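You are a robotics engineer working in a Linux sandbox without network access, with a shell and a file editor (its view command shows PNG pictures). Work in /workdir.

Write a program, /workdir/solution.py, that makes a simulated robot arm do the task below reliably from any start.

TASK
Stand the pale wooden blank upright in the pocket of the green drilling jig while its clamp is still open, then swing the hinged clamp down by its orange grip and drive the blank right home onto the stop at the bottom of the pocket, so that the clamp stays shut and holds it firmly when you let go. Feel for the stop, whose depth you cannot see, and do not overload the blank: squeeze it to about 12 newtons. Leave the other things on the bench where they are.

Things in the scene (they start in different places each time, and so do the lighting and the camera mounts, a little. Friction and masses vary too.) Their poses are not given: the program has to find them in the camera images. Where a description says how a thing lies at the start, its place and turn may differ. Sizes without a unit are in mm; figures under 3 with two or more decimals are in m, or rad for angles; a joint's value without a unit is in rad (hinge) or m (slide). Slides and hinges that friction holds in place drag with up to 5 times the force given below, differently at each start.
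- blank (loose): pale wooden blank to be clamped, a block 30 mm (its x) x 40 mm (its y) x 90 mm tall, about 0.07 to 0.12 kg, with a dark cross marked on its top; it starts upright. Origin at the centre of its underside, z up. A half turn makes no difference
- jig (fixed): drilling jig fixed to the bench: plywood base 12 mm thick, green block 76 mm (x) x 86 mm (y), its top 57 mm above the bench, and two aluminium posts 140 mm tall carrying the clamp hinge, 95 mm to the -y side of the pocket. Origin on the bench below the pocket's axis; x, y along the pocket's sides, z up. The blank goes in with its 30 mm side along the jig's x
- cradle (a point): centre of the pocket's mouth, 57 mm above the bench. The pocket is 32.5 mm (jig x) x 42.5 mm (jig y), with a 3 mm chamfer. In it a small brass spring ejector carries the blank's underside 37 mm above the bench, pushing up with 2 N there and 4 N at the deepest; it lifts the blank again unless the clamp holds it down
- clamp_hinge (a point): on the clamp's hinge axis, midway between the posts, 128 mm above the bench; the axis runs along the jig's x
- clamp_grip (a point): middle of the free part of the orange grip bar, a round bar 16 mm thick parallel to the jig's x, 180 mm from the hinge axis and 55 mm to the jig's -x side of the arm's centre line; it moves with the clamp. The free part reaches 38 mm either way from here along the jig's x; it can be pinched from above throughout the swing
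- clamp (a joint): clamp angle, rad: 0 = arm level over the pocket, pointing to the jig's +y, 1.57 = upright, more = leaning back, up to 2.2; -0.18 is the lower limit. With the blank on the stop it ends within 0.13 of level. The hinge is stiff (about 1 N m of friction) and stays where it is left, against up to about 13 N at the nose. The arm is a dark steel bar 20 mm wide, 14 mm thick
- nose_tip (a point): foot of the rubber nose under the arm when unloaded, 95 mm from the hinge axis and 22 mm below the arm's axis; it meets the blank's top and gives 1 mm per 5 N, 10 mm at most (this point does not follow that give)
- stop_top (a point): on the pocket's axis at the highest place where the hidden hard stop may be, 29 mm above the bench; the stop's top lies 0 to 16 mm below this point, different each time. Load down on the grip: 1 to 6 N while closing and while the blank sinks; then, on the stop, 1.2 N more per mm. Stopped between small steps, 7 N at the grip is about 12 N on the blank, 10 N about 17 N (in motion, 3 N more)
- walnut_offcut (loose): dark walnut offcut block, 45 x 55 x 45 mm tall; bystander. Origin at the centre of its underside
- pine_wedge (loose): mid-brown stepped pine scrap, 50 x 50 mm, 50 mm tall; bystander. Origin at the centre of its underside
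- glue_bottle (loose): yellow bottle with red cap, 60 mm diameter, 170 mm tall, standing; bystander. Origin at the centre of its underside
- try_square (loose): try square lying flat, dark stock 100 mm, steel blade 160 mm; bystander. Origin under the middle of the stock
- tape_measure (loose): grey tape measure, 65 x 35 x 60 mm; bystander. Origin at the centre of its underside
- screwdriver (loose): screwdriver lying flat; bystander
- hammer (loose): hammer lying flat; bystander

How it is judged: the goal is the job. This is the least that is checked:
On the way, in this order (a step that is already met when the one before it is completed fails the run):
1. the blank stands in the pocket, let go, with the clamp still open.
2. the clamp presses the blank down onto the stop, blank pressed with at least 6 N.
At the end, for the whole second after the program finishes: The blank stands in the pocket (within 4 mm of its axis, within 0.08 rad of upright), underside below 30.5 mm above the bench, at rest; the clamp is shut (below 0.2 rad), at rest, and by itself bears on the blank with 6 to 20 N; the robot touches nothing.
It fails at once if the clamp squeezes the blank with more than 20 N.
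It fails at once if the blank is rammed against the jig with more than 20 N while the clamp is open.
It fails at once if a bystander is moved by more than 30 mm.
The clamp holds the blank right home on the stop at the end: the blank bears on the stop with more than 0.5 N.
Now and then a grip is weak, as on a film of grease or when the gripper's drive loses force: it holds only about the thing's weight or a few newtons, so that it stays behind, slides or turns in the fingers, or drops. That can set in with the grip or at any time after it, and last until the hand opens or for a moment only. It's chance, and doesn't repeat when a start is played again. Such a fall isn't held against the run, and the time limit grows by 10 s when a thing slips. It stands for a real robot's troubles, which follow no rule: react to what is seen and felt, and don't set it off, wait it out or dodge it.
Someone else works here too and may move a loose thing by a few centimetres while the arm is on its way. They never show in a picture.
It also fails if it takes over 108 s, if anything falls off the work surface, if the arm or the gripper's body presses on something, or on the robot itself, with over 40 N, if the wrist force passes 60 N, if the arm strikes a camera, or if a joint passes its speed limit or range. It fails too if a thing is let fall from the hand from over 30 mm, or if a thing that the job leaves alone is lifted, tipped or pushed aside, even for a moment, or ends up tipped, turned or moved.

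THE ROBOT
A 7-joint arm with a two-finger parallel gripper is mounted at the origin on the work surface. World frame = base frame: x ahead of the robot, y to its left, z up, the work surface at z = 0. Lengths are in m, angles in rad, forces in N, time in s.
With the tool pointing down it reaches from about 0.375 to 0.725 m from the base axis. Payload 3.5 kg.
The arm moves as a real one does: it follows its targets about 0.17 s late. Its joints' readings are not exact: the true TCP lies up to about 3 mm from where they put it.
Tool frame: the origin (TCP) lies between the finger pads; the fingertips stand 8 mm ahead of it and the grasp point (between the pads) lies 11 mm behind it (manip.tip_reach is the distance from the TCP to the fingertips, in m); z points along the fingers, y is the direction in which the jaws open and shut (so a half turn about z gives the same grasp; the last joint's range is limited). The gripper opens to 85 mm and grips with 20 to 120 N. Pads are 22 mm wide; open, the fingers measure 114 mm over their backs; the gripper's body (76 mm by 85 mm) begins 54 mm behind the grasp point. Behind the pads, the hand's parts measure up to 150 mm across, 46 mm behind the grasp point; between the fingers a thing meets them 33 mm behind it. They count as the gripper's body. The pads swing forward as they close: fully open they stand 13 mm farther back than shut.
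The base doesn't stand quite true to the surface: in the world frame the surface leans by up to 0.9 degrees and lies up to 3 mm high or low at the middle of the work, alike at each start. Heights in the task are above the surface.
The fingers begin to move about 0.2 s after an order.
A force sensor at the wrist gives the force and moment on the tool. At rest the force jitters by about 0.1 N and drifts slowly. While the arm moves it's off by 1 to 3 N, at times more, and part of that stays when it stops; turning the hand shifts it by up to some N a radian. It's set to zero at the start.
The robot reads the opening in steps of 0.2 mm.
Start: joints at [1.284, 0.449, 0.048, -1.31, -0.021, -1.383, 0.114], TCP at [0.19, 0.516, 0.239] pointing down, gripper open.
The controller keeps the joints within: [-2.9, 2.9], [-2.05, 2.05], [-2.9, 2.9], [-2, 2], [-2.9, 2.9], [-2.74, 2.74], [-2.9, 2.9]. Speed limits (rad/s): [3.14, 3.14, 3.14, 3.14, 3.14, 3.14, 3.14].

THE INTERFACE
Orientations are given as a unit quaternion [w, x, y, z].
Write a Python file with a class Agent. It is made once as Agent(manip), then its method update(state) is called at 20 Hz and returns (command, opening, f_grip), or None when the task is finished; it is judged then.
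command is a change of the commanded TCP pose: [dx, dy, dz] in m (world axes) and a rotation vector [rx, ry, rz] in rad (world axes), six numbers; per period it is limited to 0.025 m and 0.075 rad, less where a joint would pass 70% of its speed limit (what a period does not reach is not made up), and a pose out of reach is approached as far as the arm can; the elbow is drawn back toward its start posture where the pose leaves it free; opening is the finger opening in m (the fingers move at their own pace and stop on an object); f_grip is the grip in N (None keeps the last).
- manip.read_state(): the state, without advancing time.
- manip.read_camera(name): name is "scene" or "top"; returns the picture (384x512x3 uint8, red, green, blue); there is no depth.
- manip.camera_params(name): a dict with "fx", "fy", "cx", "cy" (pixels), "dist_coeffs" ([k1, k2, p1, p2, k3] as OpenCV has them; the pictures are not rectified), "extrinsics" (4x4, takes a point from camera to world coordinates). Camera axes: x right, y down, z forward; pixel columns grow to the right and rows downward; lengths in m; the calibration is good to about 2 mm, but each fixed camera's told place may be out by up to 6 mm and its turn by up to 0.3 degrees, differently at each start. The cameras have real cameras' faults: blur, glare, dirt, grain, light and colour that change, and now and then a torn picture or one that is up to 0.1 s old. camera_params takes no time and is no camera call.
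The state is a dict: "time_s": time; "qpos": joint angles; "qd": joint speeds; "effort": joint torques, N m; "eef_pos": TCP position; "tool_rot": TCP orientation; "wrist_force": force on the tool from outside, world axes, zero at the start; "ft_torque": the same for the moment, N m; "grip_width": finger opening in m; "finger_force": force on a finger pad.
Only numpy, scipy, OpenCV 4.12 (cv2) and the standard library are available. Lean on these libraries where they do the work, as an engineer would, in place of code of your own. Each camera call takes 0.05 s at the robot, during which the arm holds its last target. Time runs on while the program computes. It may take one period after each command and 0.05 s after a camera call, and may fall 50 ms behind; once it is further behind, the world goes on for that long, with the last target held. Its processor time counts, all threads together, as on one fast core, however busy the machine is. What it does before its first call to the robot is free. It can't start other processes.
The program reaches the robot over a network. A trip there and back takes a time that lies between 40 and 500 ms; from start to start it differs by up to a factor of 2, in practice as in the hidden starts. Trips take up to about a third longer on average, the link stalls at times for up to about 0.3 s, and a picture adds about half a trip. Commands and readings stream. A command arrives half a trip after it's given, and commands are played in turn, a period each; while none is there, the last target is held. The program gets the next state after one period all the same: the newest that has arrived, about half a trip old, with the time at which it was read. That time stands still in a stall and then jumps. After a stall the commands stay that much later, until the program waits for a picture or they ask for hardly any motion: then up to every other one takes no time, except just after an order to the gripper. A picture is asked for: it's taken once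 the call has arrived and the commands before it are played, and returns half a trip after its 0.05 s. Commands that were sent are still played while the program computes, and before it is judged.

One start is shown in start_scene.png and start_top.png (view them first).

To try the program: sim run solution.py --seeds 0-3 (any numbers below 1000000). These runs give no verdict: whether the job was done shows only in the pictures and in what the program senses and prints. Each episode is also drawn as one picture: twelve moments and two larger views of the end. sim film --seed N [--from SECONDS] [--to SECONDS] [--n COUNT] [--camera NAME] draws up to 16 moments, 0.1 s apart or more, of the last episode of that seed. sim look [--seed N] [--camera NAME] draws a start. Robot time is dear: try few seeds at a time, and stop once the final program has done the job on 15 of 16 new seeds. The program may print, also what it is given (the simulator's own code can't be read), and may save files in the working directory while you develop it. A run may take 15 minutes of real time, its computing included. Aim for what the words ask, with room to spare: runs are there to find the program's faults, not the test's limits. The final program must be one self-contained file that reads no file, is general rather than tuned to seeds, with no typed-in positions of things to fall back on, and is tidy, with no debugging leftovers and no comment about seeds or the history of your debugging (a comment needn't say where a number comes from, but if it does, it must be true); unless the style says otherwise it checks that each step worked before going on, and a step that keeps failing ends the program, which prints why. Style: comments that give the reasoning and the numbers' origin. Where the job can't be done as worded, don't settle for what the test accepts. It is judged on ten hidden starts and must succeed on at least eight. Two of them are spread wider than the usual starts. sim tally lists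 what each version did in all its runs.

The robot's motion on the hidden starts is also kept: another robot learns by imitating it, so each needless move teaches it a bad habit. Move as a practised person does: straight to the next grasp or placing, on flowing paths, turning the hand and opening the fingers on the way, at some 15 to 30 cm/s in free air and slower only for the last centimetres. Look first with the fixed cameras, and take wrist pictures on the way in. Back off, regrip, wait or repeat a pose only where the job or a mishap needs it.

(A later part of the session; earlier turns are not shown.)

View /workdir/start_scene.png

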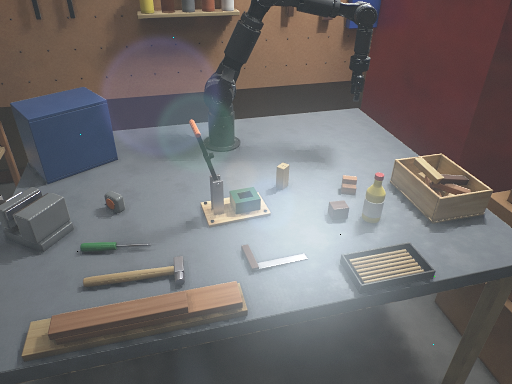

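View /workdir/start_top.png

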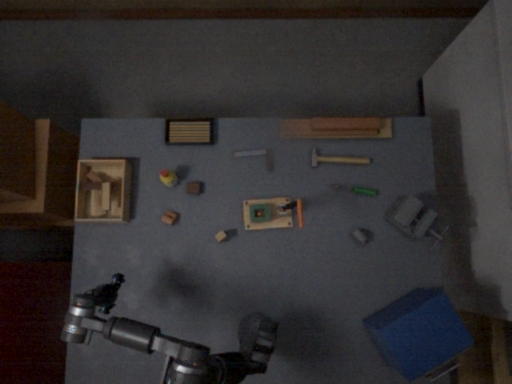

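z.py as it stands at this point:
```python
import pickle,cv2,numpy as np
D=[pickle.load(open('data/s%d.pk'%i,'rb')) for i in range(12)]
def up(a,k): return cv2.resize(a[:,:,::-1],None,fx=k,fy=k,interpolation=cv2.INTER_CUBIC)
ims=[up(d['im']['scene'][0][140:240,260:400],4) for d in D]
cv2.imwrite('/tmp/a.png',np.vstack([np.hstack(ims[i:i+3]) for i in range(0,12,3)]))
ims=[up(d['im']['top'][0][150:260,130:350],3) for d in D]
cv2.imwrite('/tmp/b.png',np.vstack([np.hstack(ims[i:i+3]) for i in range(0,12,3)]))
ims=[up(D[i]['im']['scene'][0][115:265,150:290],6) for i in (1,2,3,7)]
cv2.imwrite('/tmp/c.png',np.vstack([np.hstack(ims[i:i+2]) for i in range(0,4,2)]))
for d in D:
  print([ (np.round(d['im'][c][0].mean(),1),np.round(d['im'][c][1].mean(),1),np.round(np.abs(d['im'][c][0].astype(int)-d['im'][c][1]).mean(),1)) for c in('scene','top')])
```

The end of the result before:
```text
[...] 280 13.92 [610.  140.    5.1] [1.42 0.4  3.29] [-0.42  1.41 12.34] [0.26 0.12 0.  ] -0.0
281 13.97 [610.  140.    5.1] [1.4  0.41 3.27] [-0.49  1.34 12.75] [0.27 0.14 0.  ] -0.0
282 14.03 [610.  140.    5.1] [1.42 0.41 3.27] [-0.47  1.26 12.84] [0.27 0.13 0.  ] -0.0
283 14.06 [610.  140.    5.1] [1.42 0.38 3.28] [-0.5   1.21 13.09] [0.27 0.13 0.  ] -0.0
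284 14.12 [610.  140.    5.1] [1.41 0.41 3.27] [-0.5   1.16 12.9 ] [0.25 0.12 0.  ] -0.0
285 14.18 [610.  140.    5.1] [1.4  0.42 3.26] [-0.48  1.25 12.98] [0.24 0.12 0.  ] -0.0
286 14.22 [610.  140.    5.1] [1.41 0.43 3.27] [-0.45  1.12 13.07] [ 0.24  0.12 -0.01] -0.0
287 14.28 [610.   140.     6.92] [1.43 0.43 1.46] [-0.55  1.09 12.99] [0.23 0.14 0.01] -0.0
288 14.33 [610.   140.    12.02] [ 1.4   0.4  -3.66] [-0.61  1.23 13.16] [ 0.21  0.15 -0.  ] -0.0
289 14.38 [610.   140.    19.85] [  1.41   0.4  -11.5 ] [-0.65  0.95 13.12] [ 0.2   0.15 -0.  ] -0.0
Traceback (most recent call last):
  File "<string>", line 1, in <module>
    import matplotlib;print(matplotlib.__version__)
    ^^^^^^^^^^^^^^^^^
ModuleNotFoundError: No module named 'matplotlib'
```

```bash
cd /workdir; cat > vis.py <<'E'
import cv2
import numpy as np
from scipy import ndimage, optimize
from scipy.spatial.transform import Rotation

cv2.setNumThreads(1)
MM = 1e-3
UP = np.array([0.0, 0.0, 1.0])

BENCH_ORIGIN = np.array([0.0, 0.0, -6.4 * MM])
BENCH_TILT = Rotation.from_rotvec([0.0086, -0.0095, 0.0])

def turn(yaw):
    c, s = np.cos(yaw), np.sin(yaw)
    return np.array([[c, -s, 0.0], [s, c, 0.0], [0.0, 0.0, 1.0]])

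def box(x, y, z):
    return np.array([x, y, z], float).T * MM

def line(a, b):
    a, b = np.asarray(a, float), np.asarray(b, float)
    n = max(1, round(np.linalg.norm(b - a) / (15 * MM)))
    u = (np.arange(4 * n) + 0.5) / (4 * n)
    return (a + u[:, None] * (b - a)).reshape(n, 4, 3)

def rim(b, z):
    (x0, y0, _), (x1, y1, _) = b
    c = [(x0, y0, z), (x1, y0, z), (x1, y1, z), (x0, y1, z)]
    return np.concatenate([line(c[i - 1], c[i]) for i in range(4)])

def uprights(b):
    return np.concatenate([line((x, y, b[0, 2]), (x, y, b[1, 2])) for x in b[:, 0] for y in b[:, 1]])

def box_edges(b):
    return np.concatenate([rim(b, b[0, 2]), rim(b, b[1, 2]), uprights(b)])

def hidden(points, eye, boxes):
    out = np.zeros(points.shape[:-1], bool)
    for lo, hi in boxes:
        t0, t1 = (lo + 0.1 * MM - points) / (eye - points), (hi - 0.1 * MM - points) / (eye - points)
        enter, leave = np.minimum(t0, t1).max(-1), np.maximum(t0, t1).min(-1)
        out |= (leave > enter) & (leave > 0)
    return out

def sample(image, uv, how=cv2.INTER_LINEAR):
    flat = np.ascontiguousarray(uv, np.float32).reshape(-1, uv.shape[-2], 2)
    return cv2.remap(image, flat, None, how).reshape(uv.shape[:-1] + image.shape[2:])

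class Camera:
    def __init__(self, params):
        pose = np.asarray(params["extrinsics"])
        self.eye = BENCH_TILT.inv().apply(pose[:3, 3] - BENCH_ORIGIN)
        self.axes = BENCH_TILT.inv().as_matrix() @ pose[:3, :3]
        self.focal = np.array([params["fx"], params["fy"]])
        self.centre = np.array([params["cx"], params["cy"]])
        self.shift = np.zeros(2)
    def project(self, points):
        p = (points - self.eye) @ self.axes
        return p[..., :2] / p[..., 2:] * self.focal + self.centre + self.shift
    def load(self, pictures):
        rgb = np.mean(pictures, axis=0, dtype=np.float32)
        g = np.stack(np.meshgrid(np.linspace(.35,.75,20), np.linspace(-.3,.45,30), [0.]), -1).reshape(1,-1,3)
        rgb /= np.median(sample(rgb, self.project(g))[0], axis=0) + 1e-3
        self.rgb = rgb
        opp = cv2.transform(rgb, np.array([[.2,.3,.1],[.7,0,-.7],[-.5,1,-.5]], np.float32))
        opp = cv2.GaussianBlur(opp, (0, 0), 0.6)
        self.du = cv2.Scharr(opp, -1, 1, 0, scale=1/32)
        self.dv = cv2.Scharr(opp, -1, 0, 1, scale=1/32)
    def steps(self, edges, how=cv2.INTER_CUBIC):
        uv = self.project(edges)
        along = uv[..., -1, :] - uv[..., 0, :]
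        length = np.linalg.norm(along, axis=-1)
        flat = uv.reshape(-1, uv.shape[-3] * 4, 2)
        du, dv = (sample(g, flat, how).reshape(uv.shape[:-1] + (3,)).mean(-2) for g in (self.du, self.dv))
        across = (du * along[..., 1:] - dv * along[..., :1]) / (length[..., None] + 1e-9)
        return np.linalg.norm(across, axis=-1), length
    def match(self, edges):
        s, w = self.steps(edges)
        return (np.sqrt(s + 0.01) * w).sum(-1) / w.sum(-1)
E
cat > dims.py <<'E'
from vis import *
import pickle
np.set_printoptions(precision=1,suppress=True,linewidth=200)
D=[pickle.load(open('data/s%d.pk'%i,'rb')) for i in range(12)]
BLOCK=box((-38,38),(-43,43),(12,57)); MOUTH=box((-19.25,19.25),(-24.25,24.25),(0,57))
def cams(d):
    o=[]
    for c in('scene','top'):
        k=Camera(d['cam'][c]);k.load(d['im'][c]);o.append(k)
    return o
tiles=[];ft=[]
for d in D:
    cs=cams(d)
    G=np.stack(np.meshgrid(np.arange(.35,.75,.005),np.arange(-.3,.3,.005),[.057],indexing='ij'),-1)[:,:,0]
    v=1
    for c in cs:
        r=sample(c.rgb,c.project(G)); v=v*np.maximum(cv2.blur(r[...,1]-r[...,0],(15,15)),0)
    p=G.reshape(-1,3)[v.argmax()]*[1,1,0]
    c=cs[0]
    E=np.concatenate([box_edges(BLOCK),rim(MOUTH,.057)])
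    best=[]
    off=np.stack(np.meshgrid(np.arange(-24,25,3),np.arange(-18,19,3),[0]),-1).reshape(-1,3)*MM+p
    for y in np.arange(-.6,.6,.06):
        e=E[~hidden(E,(c.eye-p)@turn(y),[BLOCK]).any(-1)]
        s=c.match((e@turn(y).T)[None]+off[:,None,None]);best.append((s.max(),y,off[s.argmax()],e))
    s,y,p,e=max(best,key=lambda b:b[0])
    r=optimize.minimize(lambda q:-c.match(e@turn(y+q[2]*.02).T+p+[q[0]*MM,q[1]*MM,0]),np.zeros(3),method='Nelder-Mead',options=dict(initial_simplex=np.vstack([np.zeros(3),np.eye(3)]),xatol=.05))
    p=p+[r.x[0]*MM,r.x[1]*MM,0];y+=r.x[2]*.02
    print(p*1e3,round(y,3),r.fun)
    g=np.stack(np.meshgrid(np.arange(-170,110,.5),np.arange(-90,90,.5),[12]),-1)[:,:,0][...,[1,0,2]]*MM
    tiles.append(sample(c.rgb,c.project(g@turn(y).T+p),cv2.INTER_CUBIC))
    u=c.project(np.zeros(3)); ft.append(cv2.resize(cv2.getRectSubPix(c.rgb,(60,60),(float(u[0]),float(u[1])-10)),None,fx=6,fy=6,interpolation=cv2.INTER_CUBIC))
m=np.mean(tiles,0)
m=cv2.resize(m,None,fx=2,fy=2)*130
for i in range(-160,110,20): cv2.putText(m,str(i),((i+170)*4,20),0,.4,(255,0,0));cv2.line(m,((i+170)*4,0),((i+170)*4,720),(255,0,0))
for i in range(-80,90,20): cv2.putText(m,str(i),(0,(i+90)*4),0,.4,(255,0,0));cv2.line(m,(0,(i+90)*4),(1200,(i+90)*4),(255,0,0))
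f=np.hstack([ft[1],ft[3],ft[8],np.zeros((360,40,3))])*170
cv2.imwrite('/tmp/a.png',np.vstack([m,f])[:,:,::-1])
E
python3 dims.py
```

View /tmp/a.png

```text
[ 510.3 -116.3    0. ] -0.28 -0.34322379995439223
[644.2  -2.7   0. ] 0.254 -0.3815104903261187
[632.4 -58.6   0. ] -0.25 -0.39386522470012797
[607.9 -59.3   0. ] 0.044 -0.3431632196024957
[621.1  -2.5   0. ] -0.245 -0.3777710397377557
[542.6  66.9   0. ] -0.124 -0.3789022143639266
[ 507.1 -169.5    0. ] -0.072 -0.32355038187338664
[ 615.9 -124.6    0. ] -0.167 -0.3575002131393839
[663.3  29.1   0. ] 0.159 -0.3406712362184231
[ 511.9 -117.6    0. ] 0.165 -0.35636922009743877
[ 505.  -104.6    0. ] -0.203 -0.400352439008263
[ 410.6 -146.8    0. ] -0.283 -0.3781549809483727
[ WARN:0@10.000] global loadsave.cpp:1063 imwrite_ Unsupported depth image for selected encoder is fallbacked to CV_8U.
```

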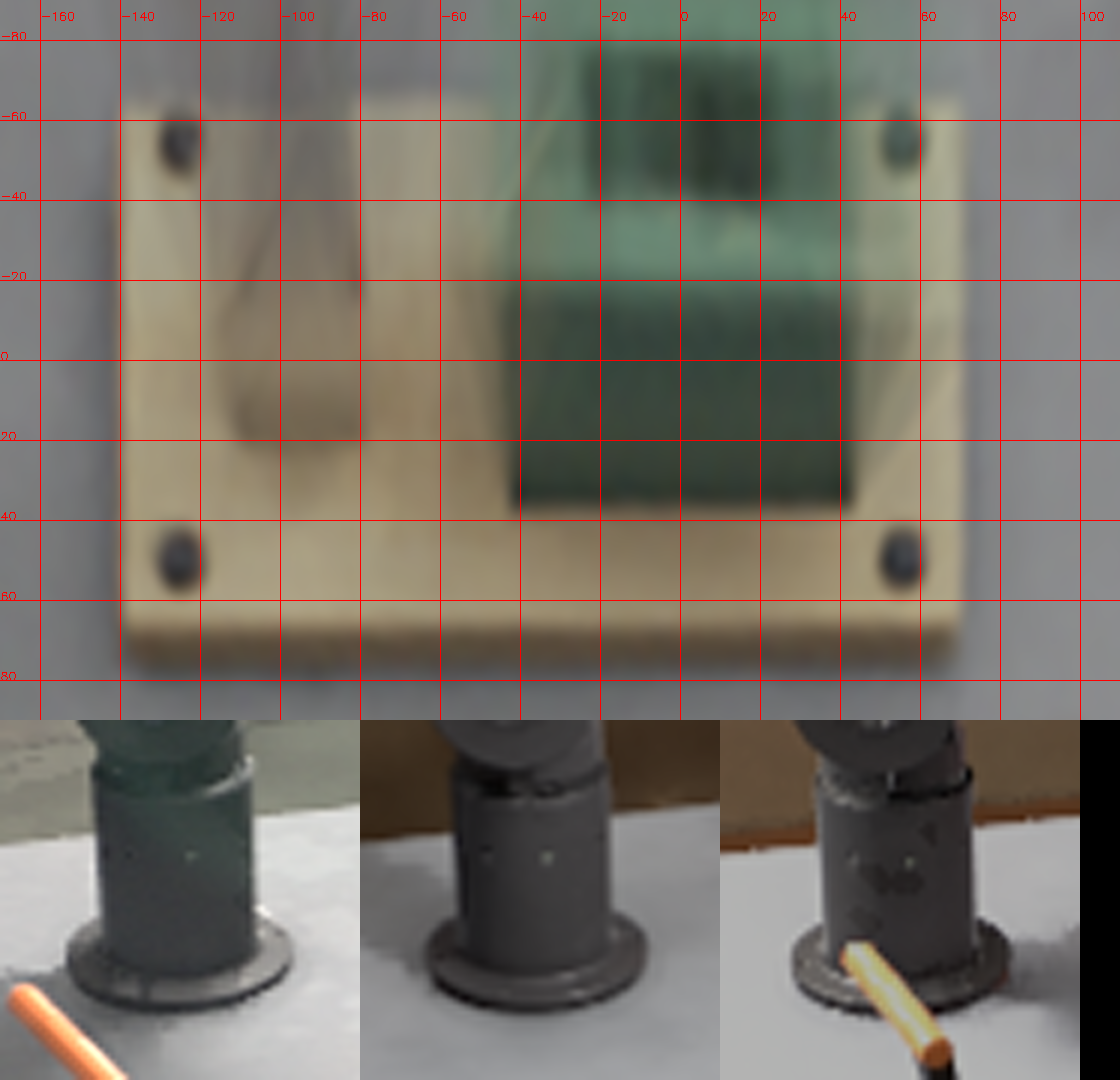

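```bash
cd /workdir; cat > foot.py <<'E'
from vis import *
import pickle
np.set_printoptions(precision=2,suppress=True,linewidth=200)
def arc(r,z,a0,a1):
    n=round((a1-a0)*r/.015); a=a0+(a1-a0)*(np.arange(4*n)+.5)/(4*n)
    return np.stack([r*np.cos(a),r*np.sin(a),0*a+z],-1).reshape(n,4,3)
def arcn(r,z,a0,a1,n):
    a=a0+(a1-a0)*(np.arange(4*n)+.5)/(4*n)
    return np.stack([r*np.cos(a),r*np.sin(a),0*a+z],-1).reshape(n,4,3)
for i in range(12):
    d=pickle.load(open('data/s%d.pk'%i,'rb'))
    c=Camera(d['cam']['scene']);c.load(d['im']['scene'])
    az=np.arctan2(c.eye[1],c.eye[0])
    def f(q):
        c.shift=q[:2]; r,h,rc=(np.array([82,12,57])+q[2:]*4)*MM
        e=np.concatenate([arcn(r,0,-1.4,1.4,14),arcn(r,h,1.6,2.3,4),arcn(r,h,-2.3,-1.6,4)]+[line((0,s*rc,.04),(0,s*rc,.1)) for s in(1,-1)])@turn(az).T
        return -c.match(BENCH_TILT.inv().apply(e.reshape(-1,3)-BENCH_ORIGIN).reshape(e.shape))
    q=min((np.array([a,b,0,0,0.]) for a in np.arange(-5,5,.5) for b in np.arange(-5,5,.5)),key=f)
    r=optimize.minimize(f,q,method='Nelder-Mead',options=dict(initial_simplex=q+.5*np.vstack([np.zeros(5),np.eye(5)]),xatol=.02))
    print(r.x[:2],np.array([82,12,57])+r.x[2:]*4,r.fun)
E
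python3 foot.py
```

```text
[ 0.35 -1.89] [81.86 12.54 56.11] -0.36344465857174096
[0.06 1.91] [80.7  12.75 55.86] -0.3997432523191195
[1.03 1.07] [81.07 14.04 54.91] -0.36596991118256356
[-0.46  1.64] [81.87 13.2  56.04] -0.3785731974350734
[-0.56 -0.87] [81.4  12.82 56.48] -0.36956220535261164
[-1.21  0.26] [80.62 14.24 56.1 ] -0.38230914106257663
[-0.66  1.27] [81.59 12.7  55.92] -0.3249551413922592
[ 0.86 -0.35] [81.51 13.92 56.43] -0.34093224403116734
[0.43 2.81] [81.19 13.94 55.16] -0.39414649182487665
[0.57 0.7 ] [80.79 14.02 55.69] -0.39175568080013917
[1.46 1.55] [80.75 12.74 55.98] -0.3914948094807945
[-1.57  0.15] [81.09 12.46 56.23] -0.4243553212212278
```

```bash
cd /workdir; cat > vis.py <<'E'
import cv2
import numpy as np
from scipy import ndimage, optimize
from scipy.spatial.transform import Rotation

cv2.setNumThreads(1)  # all threads are charged as robot time, so more gain nothing

MM = 1e-3
UP = np.array([0.0, 0.0, 1.0])

# Everything below is in the bench frame: the world frame leaned so that the bench
# is z = 0. The lean is the same at each start; it was measured by touching the
# bench with the fingertips at four places.
BENCH_ORIGIN = np.array([0.0, 0.0, -6.4 * MM])
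BENCH_LEAN = Rotation.from_rotvec([0.0086, -0.0095, 0.0])


def box(x, y, z):
    """A box from its ranges in mm, as its low and its high corner in m."""
    return np.array([x, y, z], float).T * MM


# Shapes in their own frames. Sizes are the task's; the plywood base's outline, the
# posts' section and the bottle's profile were measured in pictures.
BLANK = box((-15, 15), (-20, 20), (0, 90))
BLOCK = box((-38, 38), (-43, 43), (12, 57))
MOUTH = box((-19.25, 19.25), (-24.25, 24.25), (54, 57))  # pocket plus chamfer
PLATE = box((-65, 65), (-140, 70), (0, 12))
POSTS = box((-22, 22), (-110, -80), (12, 140))
BOTTLE = np.array([(0, 30), (105, 30), (135, 15), (170, 15)]) * MM  # height, radius
HINGE = np.array([0, -95, 128]) * MM
GRIP_RADIUS, GRIP_SIDE = 180 * MM, -55 * MM


def turn(yaw):
    c, s = np.cos(yaw), np.sin(yaw)
    return np.array([[c, -s, 0.0], [s, c, 0.0], [0.0, 0.0, 1.0]])


def place(points, pose):
    """Points of a thing that stands on the bench at pose (x, y, yaw)."""
    return points @ turn(pose[2]).T + (pose[0], pose[1], 0.0)


def unplace(points, pose):
    return (points - np.array([pose[0], pose[1], 0.0])) @ turn(pose[2])


def grid(xs, ys, zs=(0.0,)):
    return np.stack(np.meshgrid(xs, ys, zs, indexing="ij"), -1).reshape(-1, 3)


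def square(reach, step):
    ticks = np.arange(-reach, reach + step / 2, step)
    return grid(ticks, ticks)


def grip_point(angle, side=GRIP_SIDE, radius=GRIP_RADIUS):
    """A point on the grip bar's axis, in the jig frame."""
    return HINGE + (side, radius * np.cos(angle), radius * np.sin(angle))


# ------------------------------------------------------------------ seeing
# Things are found by laying their known edges over the pictures. Edges are cut
# into pieces of about 15 mm with four points each: averaging along a piece removes
# grain, and a piece that is hidden or lost in glare costs only its own share.

WORK_AREA = grid(np.arange(0.25, 0.80, 0.005), np.arange(-0.40, 0.56, 0.005))
WORK_SHAPE = (len(np.unique(WORK_AREA[:, 0])), -1)


def pieces(curve, length):
    count = max(1, round(length / (15 * MM)))
    return curve((np.arange(4 * count)[:, None] + 0.5) / (4 * count)).reshape(count, 4, 3)


def line(a, b):
    a, b = np.asarray(a, float), np.asarray(b, float)
    return pieces(lambda u: a + u * (b - a), np.linalg.norm(b - a))


def arc(radius, z, start, span):
    def curve(u):
        a = start + span * u
        return np.hstack([radius * np.cos(a), radius * np.sin(a), np.full_like(a, z)])
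    return pieces(curve, radius * abs(span))


def rim(shape, z):
    (x0, y0, _), (x1, y1, _) = shape
    corners = [(x0, y0, z), (x1, y0, z), (x1, y1, z), (x0, y1, z)]
    return np.concatenate([line(corners[i - 1], corners[i]) for i in range(4)])


def box_edges(shape):
    low, high = shape[:, 2]
    uprights = [line((x, y, low), (x, y, high)) for x in shape[:, 0] for y in shape[:, 1]]
    return np.concatenate([rim(shape, low), rim(shape, high)] + uprights)


def facing(edges, eye, solids):
    """The pieces whose line of sight to the eye passes through none of the boxes."""
    mid = edges.mean(1)
    seen = np.ones(len(edges), bool)
    for low, high in solids:
        t0, t1 = (low + 0.1 * MM - mid) / (eye - mid), (high - 0.1 * MM - mid) / (eye - mid)
        seen &= np.maximum(t0, t1).min(1) < np.maximum(np.minimum(t0, t1).max(1), 0)
    return edges[seen]


def sample(image, uv, how=cv2.INTER_LINEAR):
    rows = np.ascontiguousarray(uv, np.float32).reshape(-1, uv.shape[-2], 2)
    return cv2.remap(image, rows, None, how).reshape(uv.shape[:-1] + image.shape[2:])


def climb(score, start, steps):
    """The local maximum of score near start: (its height, its place)."""
    start, steps = np.asarray(start, float), np.asarray(steps, float)
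    simplex = np.vstack([np.zeros(len(start)), np.eye(len(start))])
    best = optimize.minimize(lambda q: -score(start + q * steps), simplex[0], method="Nelder-Mead",
                             options=dict(initial_simplex=simplex, xatol=0.05, fatol=1e-3))
    return -best.fun, start + best.x * steps


def peaks(votes, count):
    """The places of the highest local maxima of votes over WORK_AREA."""
    votes = votes.reshape(WORK_SHAPE)
    tops = np.flatnonzero((votes == ndimage.maximum_filter(votes, 5)) & (votes > 0))
    return WORK_AREA[tops[np.argsort(-votes.ravel()[tops])[:count]]]


class Camera:
    """One fixed camera: its calibration and what its latest pictures show."""

    def __init__(self, name, params):
        self.name = name
        pose = np.asarray(params["extrinsics"])
        self.eye = BENCH_LEAN.inv().apply(pose[:3, 3] - BENCH_ORIGIN)
        self.axes = BENCH_LEAN.inv().as_matrix() @ pose[:3, :3]
        self.focal = np.array([params["fx"], params["fy"]])
        self.centre = np.array([params["cx"], params["cy"]])
        self.distortion = np.asarray(params["dist_coeffs"], float)
        self.shift = np.zeros(2)  # pixels; takes up the error in the camera's told pose
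        self.contrast = 1.0       # how well the jig's edges match; the unit for other matches

    def project(self, points):
        p = (points - self.eye) @ self.axes
        if self.distortion.any():
            flat, _ = cv2.projectPoints(p.reshape(-1, 3), np.zeros(3), np.zeros(3), np.eye(3), self.distortion)
            xy = flat.reshape(p.shape[:-1] + (2,))
        else:
            xy = p[..., :2] / p[..., 2:]
        return xy * self.focal + (self.centre + self.shift)

    def load(self, pictures):
        # Dividing by the grey bench's colour removes exposure and colour cast.
        rgb = np.mean(pictures, axis=0, dtype=np.float32)
        rgb /= np.median(sample(rgb, self.project(WORK_AREA[::23])), axis=0) + 1e-3
        self.rgb = cv2.GaussianBlur(rgb, (0, 0), 1.0)
        # Brightness, warmth and greenness. Brightness counts least: shadows have it too.
        mix = np.array([[0.2, 0.3, 0.1], [0.7, 0, -0.7], [-0.5, 1, -0.5]], np.float32)
        channels = cv2.GaussianBlur(cv2.transform(rgb, mix), (0, 0), 0.6)
        self.du = cv2.Scharr(channels, -1, 1, 0, scale=1 / 32)
        self.dv = cv2.Scharr(channels, -1, 0, 1, scale=1 / 32)
        self.clear = np.ones(rgb.shape[:2], np.float32)
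        # Wood is warm, with green midway between red and blue (0.45 to 0.7 of the way up
        # from blue for the blank); the bottle's yellow lies above that, walnut and orange below.
        red, green, blue = cv2.split(self.rgb)
        warmth = np.maximum(red - blue, 1e-3)
        self.wood = (np.clip(warmth / (0.2 * red + 0.02), 0, 1)
                     * np.clip(2 - np.abs((green - blue) / warmth - 0.58) / 0.17, 0, 1))

    def cover(self, points):
        """Marks the outline of the points as hidden by something in front."""
        hull = cv2.convexHull(np.round(self.project(points)).astype(np.int32))
        cv2.fillConvexPoly(self.clear, hull, 0.0)

    def colours(self, points):
        return np.moveaxis(sample(self.rgb, self.project(points)), -1, 0)

    def match(self, edges, fine=True):
        """How well edges (..., pieces, 4, 3) lie on steps of colour; the jig scores 1."""
        uv = self.project(edges)
        along = uv[..., -1, :] - uv[..., 0, :]
        length = np.linalg.norm(along, axis=-1) + 1e-9
        rows = uv.reshape(-1, uv.shape[-3] * 4, 2)
        how = cv2.INTER_CUBIC if fine else cv2.INTER_LINEAR
        du, dv = (np.einsum("...ij->...j", sample(g, rows, how).reshape(uv.shape[:-1] + (3,)))
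                  for g in (self.du, self.dv))
        step = np.linalg.norm(du * along[..., 1:] - dv * along[..., :1], axis=-1) / (4 * length)
        # The root keeps one strong edge from outvoting many faint ones.
        value = np.sqrt(step + 0.002) / self.contrast
        clear = sample(self.clear, uv[..., 1, :])
        value = clear * value + (1 - clear) * 0.6  # a hidden piece speaks neither for nor against
        return (value * length).sum(-1) / length.sum(-1)

    def align(self, edges, reach):
        """Sets the shift (up to reach pixels) that lays edges of known place on the picture."""
        def score(shift):
            self.shift = shift
            return self.match(edges)
        start = max(square(reach, 1.0)[:, :2], key=score)
        value, self.shift = climb(score, start, (0.5, 0.5))
        return value


def foot_edges(camera):
    """Outline of the robot's own foot, the one thing whose place is known exactly.

    Flange 81 mm in radius and 13 mm thick, column 56 mm in radius, as measured in pictures.
    """
    edges = [arc(81.2 * MM, 0, -1.4, 2.8)]
    for side in (1, -1):
        edges += [arc(81.2 * MM, 13.2 * MM, 1.6 * side, 0.7 * side),
                  line((0, 56 * MM * side, 0.04), (0, 56 * MM * side, 0.10))]
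    edges = np.concatenate(edges) @ turn(np.arctan2(camera.eye[1], camera.eye[0])).T
    return (edges - BENCH_ORIGIN) @ BENCH_LEAN.as_matrix()


JIG_EDGES = np.concatenate([box_edges(BLOCK), rim(MOUTH, MOUTH[1, 2]), rim(PLATE, PLATE[1, 2])])


def jig_edges(camera, pose):
    return facing(JIG_EDGES, unplace(camera.eye, pose), (BLOCK, POSTS))


def fit_jig(camera, start):
    edges = jig_edges(camera, start)
    return climb(lambda pose: camera.match(place(edges, pose)), start, (2 * MM, 2 * MM, 0.02))


def find_jig(scene, top):
    """The jig's pose, or None. Also aligns the top camera to the scene camera."""
    # The block's top is the only broad green patch that both cameras put at one place at its height.
    votes = 1.0
    for camera in (scene, top):
        red, green, blue = camera.colours(WORK_AREA + BLOCK[1, 2] * UP)
        greenness = np.clip((green - np.maximum(red, blue)) / (green + 0.05), 0, 0.1)
        votes = votes * (cv2.blur(greenness.reshape(WORK_SHAPE), (15, 15)) + 0.002)
    spot = peaks(votes, 1)[0]
    # The base reaches out to the clamp's side, which tells the turn.
    shifts = square(16 * MM, 4 * MM)
    tries = []
    for yaw in np.arange(-np.pi, np.pi, 0.08):
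        pose = (spot[0], spot[1], yaw)
        edges = place(jig_edges(scene, pose)[::2], pose)
        values = scene.match(edges + shifts[:, None, None], fine=False)
        tries.append((values.max(), pose + shifts[values.argmax()]))
    tries.sort(key=lambda t: -t[0])
    value, pose = max((fit_jig(scene, start) for _, start in tries[:3]), key=lambda t: t[0])
    scene.contrast *= value
    top.contrast *= top.align(place(jig_edges(top, pose), pose), 6)
    # Edges laid at random reach about half the match of the true ones.
    return pose if np.median([t[0] for t in tries]) < 0.85 * value else None


def find_clamp(cameras, jig):
    """The clamp's angle, from the orange bar and the dark arm; None if the bar is not seen."""
    def bar(angle):
        return place(np.array([grip_point(angle, side) for side in np.arange(-85, 5, 10) * MM]), jig)

    def orange(angle):
        total = 0.0
        for camera in cameras:
            red, green, blue = camera.colours(bar(angle))
            total += np.mean(np.clip((red - green) / (red + 0.05), 0, 0.5))
        return total / len(cameras)

    def outline(angle):
        ends = bar(angle)[[0, -1]]
        scene = cameras[0]
        across = np.cross(ends[1] - ends[0], scene.eye - ends[0])
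        across *= 8 * MM / np.linalg.norm(across)
        root, tip = (grip_point(angle, 0.0, r) for r in (30 * MM, 165 * MM))
        normal = np.array([0, -np.sin(angle), np.cos(angle)])
        # The arm's outline is made by two diagonally opposite edges of its 20 x 14 mm section.
        eye = unplace(scene.eye, jig) - HINGE
        corner = np.array([10 * MM * np.sign(eye[0]), 0, 0]) - 7 * MM * np.sign(eye @ normal) * normal
        return scene.match(np.concatenate(
            [line(*(ends + s * across)) for s in (1, -1)]
            + [place(line(root + s * corner, tip + s * corner), jig) for s in (1, -1)]))

    rough = max(np.arange(-0.18, 2.25, 0.02), key=orange)
    if orange(rough) < 0.05:
        return None
    return max(rough + np.arange(-0.04, 0.041, 0.004), key=outline)


def find_bottle(cameras):
    """Where the bottle stands (x, y, 0), or None: a red cap over a yellow shoulder."""
    caps = shoulders = 0.0
    for camera in cameras:
        red, green, blue = camera.colours(WORK_AREA + 163 * MM * UP)
        caps += np.clip((red - green - np.abs(green - blue)) / (red + 0.05), 0, 1)
        red, green, blue = camera.colours(WORK_AREA + 112 * MM * UP)
        shoulders += np.clip((green - blue - np.abs(red - green)) / (green + 0.05), 0, 1)
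    caps, shoulders = (cv2.blur(v.reshape(WORK_SHAPE), (5, 5)) / len(cameras) for v in (caps, shoulders))
    votes = caps * shoulders
    return peaks(votes, 1)[0] if votes.max() > 0.003 else None


def cover_bottle(camera, bottle):
    rings = [arc(radius + 3 * MM, z, 0, 2 * np.pi).reshape(-1, 3) + bottle for z, radius in BOTTLE]
    for lower, upper in zip(rings, rings[1:]):
        camera.cover(np.vstack([lower, upper]))


def wood_share(camera, points):
    """The share of points (..., n, 3) that look like pale wood; hidden ones count half."""
    uv = camera.project(points)
    clear = sample(camera.clear, uv)
    return (clear * sample(camera.wood, uv) + (1 - clear) * 0.5).mean(-1)


def core(shape):
    """Points well inside a box."""
    return grid(*(np.linspace(low + 7 * MM, high - 7 * MM, round((high - low) / (16 * MM))) for low, high in shape.T))


def find_blank(cameras, shape, spots):
    """The best fit of the box near any of the spots: (score, pose). A true one scores about 1."""
    all_edges, inside = box_edges(shape), core(shape)
    weights = np.array([1.0, 0.5][:len(cameras)])  # the top camera is coarser and softer
    weights /= weights.sum()

    def scorer(pose, fine):
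        edges = [facing(all_edges, unplace(c.eye, pose), [shape]) for c in cameras]

        def score(pose, shifts=np.zeros((1, 3))):
            return sum(w * c.match(place(e, pose) + shifts[:, None, None], fine)
                       * (0.5 + 0.5 * wood_share(c, place(inside, pose) + shifts[:, None]))
                       for w, c, e in zip(weights, cameras, edges))
        return score

    shifts = square(9 * MM, 3 * MM)
    tries = []
    for x, y, _ in spots:
        for yaw in np.arange(0, np.pi, np.pi / 12):
            values = scorer((x, y, yaw), False)((x, y, yaw), shifts)
            tries.append((values.max(), (x, y, yaw) + shifts[values.argmax()]))
    tries.sort(key=lambda t: -t[0])
    fits = []
    for _, start in tries[:4]:
        score = scorer(start, True)
        fits.append(climb(lambda pose: score(pose)[0], start, (1.5 * MM, 1.5 * MM, 0.1)))
    return max(fits, key=lambda t: t[0], default=(0.0, None))


def standing_spots(cameras, allowed, count):
    """Likely places of an upright blank: a column of wood with something else to either side."""
    spots = WORK_AREA[allowed]
    column = spots[:, None] + np.array([12, 45, 78])[:, None] * MM * UP
    votes = np.zeros(len(WORK_AREA))
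    for camera in cameras:
        aside = sum(wood_share(camera, column + (0, y, 0)) for y in (-32 * MM, 32 * MM)) / 2
        votes[allowed] += wood_share(camera, column) - 0.6 * aside
    return peaks(cv2.blur(votes.reshape(WORK_SHAPE), (3, 3)), count)
E
cat > tv.py <<'E'
import sys,importlib,pickle,time,glob
V=importlib.import_module(sys.argv[1]); globals().update(vars(V))
np.set_printoptions(precision=3,suppress=True,linewidth=200)
def draw(c,im,es,ctr,k=7,w=32):
    u=c.project(np.array(ctr)); o=np.round(u).astype(int)-w
    t=cv2.resize(np.ascontiguousarray(im[o[1]:o[1]+2*w,o[0]:o[0]+2*w,::-1]),(280,280),interpolation=cv2.INTER_CUBIC); k=140/w
    for p in c.project(es).reshape(-1,2): cv2.circle(t,tuple(np.round((p-o+.5)*k-.5).astype(int)),0,(255,0,0),-1)
    return t
T=[]
for i in range(12):
    d=pickle.load(open('data/s%d.pk'%i,'rb')); t=[time.process_time()]
    S,P=cs=[Camera(c,d['cam'][c]) for c in('scene','top')]
    for c in cs:c.load(d['im'][c.name][:1])
    fv=S.align(foot_edges(S),5); t.append(time.process_time())
    j=find_jig(S,P); t.append(time.process_time())
    a=find_clamp(cs,j); b=find_bottle(cs); t.append(time.process_time())
    for c in cs: cover_bottle(c,b)
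    r=np.hypot(*WORK_AREA.T[:2]); l=unplace(WORK_AREA,j)
    ok=(r>.33)&(r<.77)&~((l>PLATE[0]-.01)&(l<PLATE[1]+.01)).all(1)
    sp=standing_spots(cs,ok,6)
    v,p=find_blank(cs,BLANK,sp); t.append(time.process_time())
    v1,p1=find_blank(cs[:1],BLANK,standing_spots(cs[:1],np.hypot(*(WORK_AREA[:,:2]-p[:2]).T)<.07,3))
    v2,_=find_blank(cs,BLANK,[s for s in sp if np.hypot(*(s-p)[:2])>.03])
    print(i,j,round(a,3),b[:2],'blank',p,'%.2f %.2f 2nd %.2f'%(v,v1,v2),(p1-p)*[1e3,1e3,1],'rank',np.argmin(np.hypot(*(sp-p)[:,:2].T)),P.shift,np.diff(t))
    bar=place(line(grip_point(a,-.09),grip_point(a,.01)),j)
    T.append(np.hstack([draw(S,d['im']['scene'][0],np.concatenate([place(jig_edges(S,j),j),bar]),place(np.array([0,-.05,.15]),j),w=62)]+[draw(c,d['im'][c.name][0],np.concatenate([place(facing(box_edges(BLANK),unplace(c.eye,p),[BLANK]),p),arc(.015,.17,0,6.28)+b]),[p[0],p[1],.045],w=26) for c in cs]))
cv2.imwrite('/tmp/a.png',np.vstack([np.hstack(T[i:i+2]) for i in range(0,12,2)]))
E
python3 tv.py vis
```

View /tmp/a.png

```text
0 [ 0.52  -0.119 -0.288] 1.924 [0.715 0.33 ] blank [0.573 0.211 0.991] 0.74 0.69 2nd 0.70 [-3.349 -1.186  0.166] rank 0 [-0.458 -2.081] [0.151 0.517 0.093 0.67 ]
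1 [ 0.636 -0.001  0.276] 1.92 [0.66  0.355] blank [0.436 0.141 0.535] 0.87 0.82 2nd 0.62 [-2.943  1.042  0.015] rank 0 [-2.547  0.58 ] [0.127 0.541 0.102 0.707]
2 [ 0.627 -0.061 -0.234] 1.836 [0.685 0.375] blank [0.597 0.333 2.596] 0.92 0.91 2nd 0.58 [-3.439  0.123  0.098] rank 0 [ 0.154 -3.127] [0.073 0.403 0.066 0.372]
3 [ 0.601 -0.056  0.051] 1.968 [0.685 0.375] blank [0.531 0.419 1.306] 0.97 0.96 2nd 0.64 [-0.097  0.099  0.003] rank 0 [ 1.911 -1.272] [0.048 0.243 0.045 0.398]
4 [ 0.626 -0.002 -0.243] 2.016 [0.71 0.35] blank [0.62  0.257 1.254] 1.01 1.07 2nd 0.60 [-1.153  0.41   0.008] rank 1 [0.62  0.217] [0.096 0.508 0.096 0.712]
5 [ 0.543  0.071 -0.124] 1.764 [0.71  0.365] blank [0.39  0.464 0.987] 0.92 0.96 2nd 0.65 [-2.232  1.104 -0.002] rank 1 [ 0.39  -0.356] [0.064 0.298 0.055 0.361]
6 [ 0.501 -0.167 -0.065] 1.956 [0.635 0.33 ] blank [0.47 0.29 0.85] 0.87 0.90 2nd 0.63 [-2.314  1.206  0.005] rank 0 [ 1.396 -0.772] [0.064 0.459 0.068 0.431]
7 [ 0.618 -0.127 -0.169] 1.992 [0.64  0.375] blank [0.46  0.319 0.735] 0.92 0.93 2nd 0.60 [-0.05  -0.438  1.912] rank 1 [ 0.68  -1.391] [0.104 0.333 0.074 0.64 ]
8 [0.651 0.031 0.174] 1.772 [0.73 0.38] blank [0.617 0.343 0.029] 0.99 0.94 2nd 0.58 [-1.282  0.385  0.018] rank 2 [ 0.8   -0.376] [0.08  0.465 0.094 0.721]
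9 [ 0.509 -0.119  0.182] 1.76 [0.67 0.4 ] blank [0.368 0.351 2.57 ] 0.72 0.89 2nd 0.64 [-3.087  1.676  0.002] rank 4 [-0.091 -2.984] [0.083 0.46  0.082 0.616]
10 [ 0.496 -0.108 -0.204] 1.88 [0.675 0.37 ] blank [0.554 0.412 0.996] 0.71 0.73 2nd 0.62 [-6.146  4.264 -0.013] rank 0 [-0.026 -0.988] [0.086 0.452 0.081 0.617]
11 [ 0.412 -0.142 -0.28 ] 2.04 [0.67  0.385] blank [0.49  0.332 1.719] 0.76 0.98 2nd 0.59 [-0.288 -0.094  0.003] rank 1 [0.372 0.863] [0.09  0.496 0.104 0.642]
```

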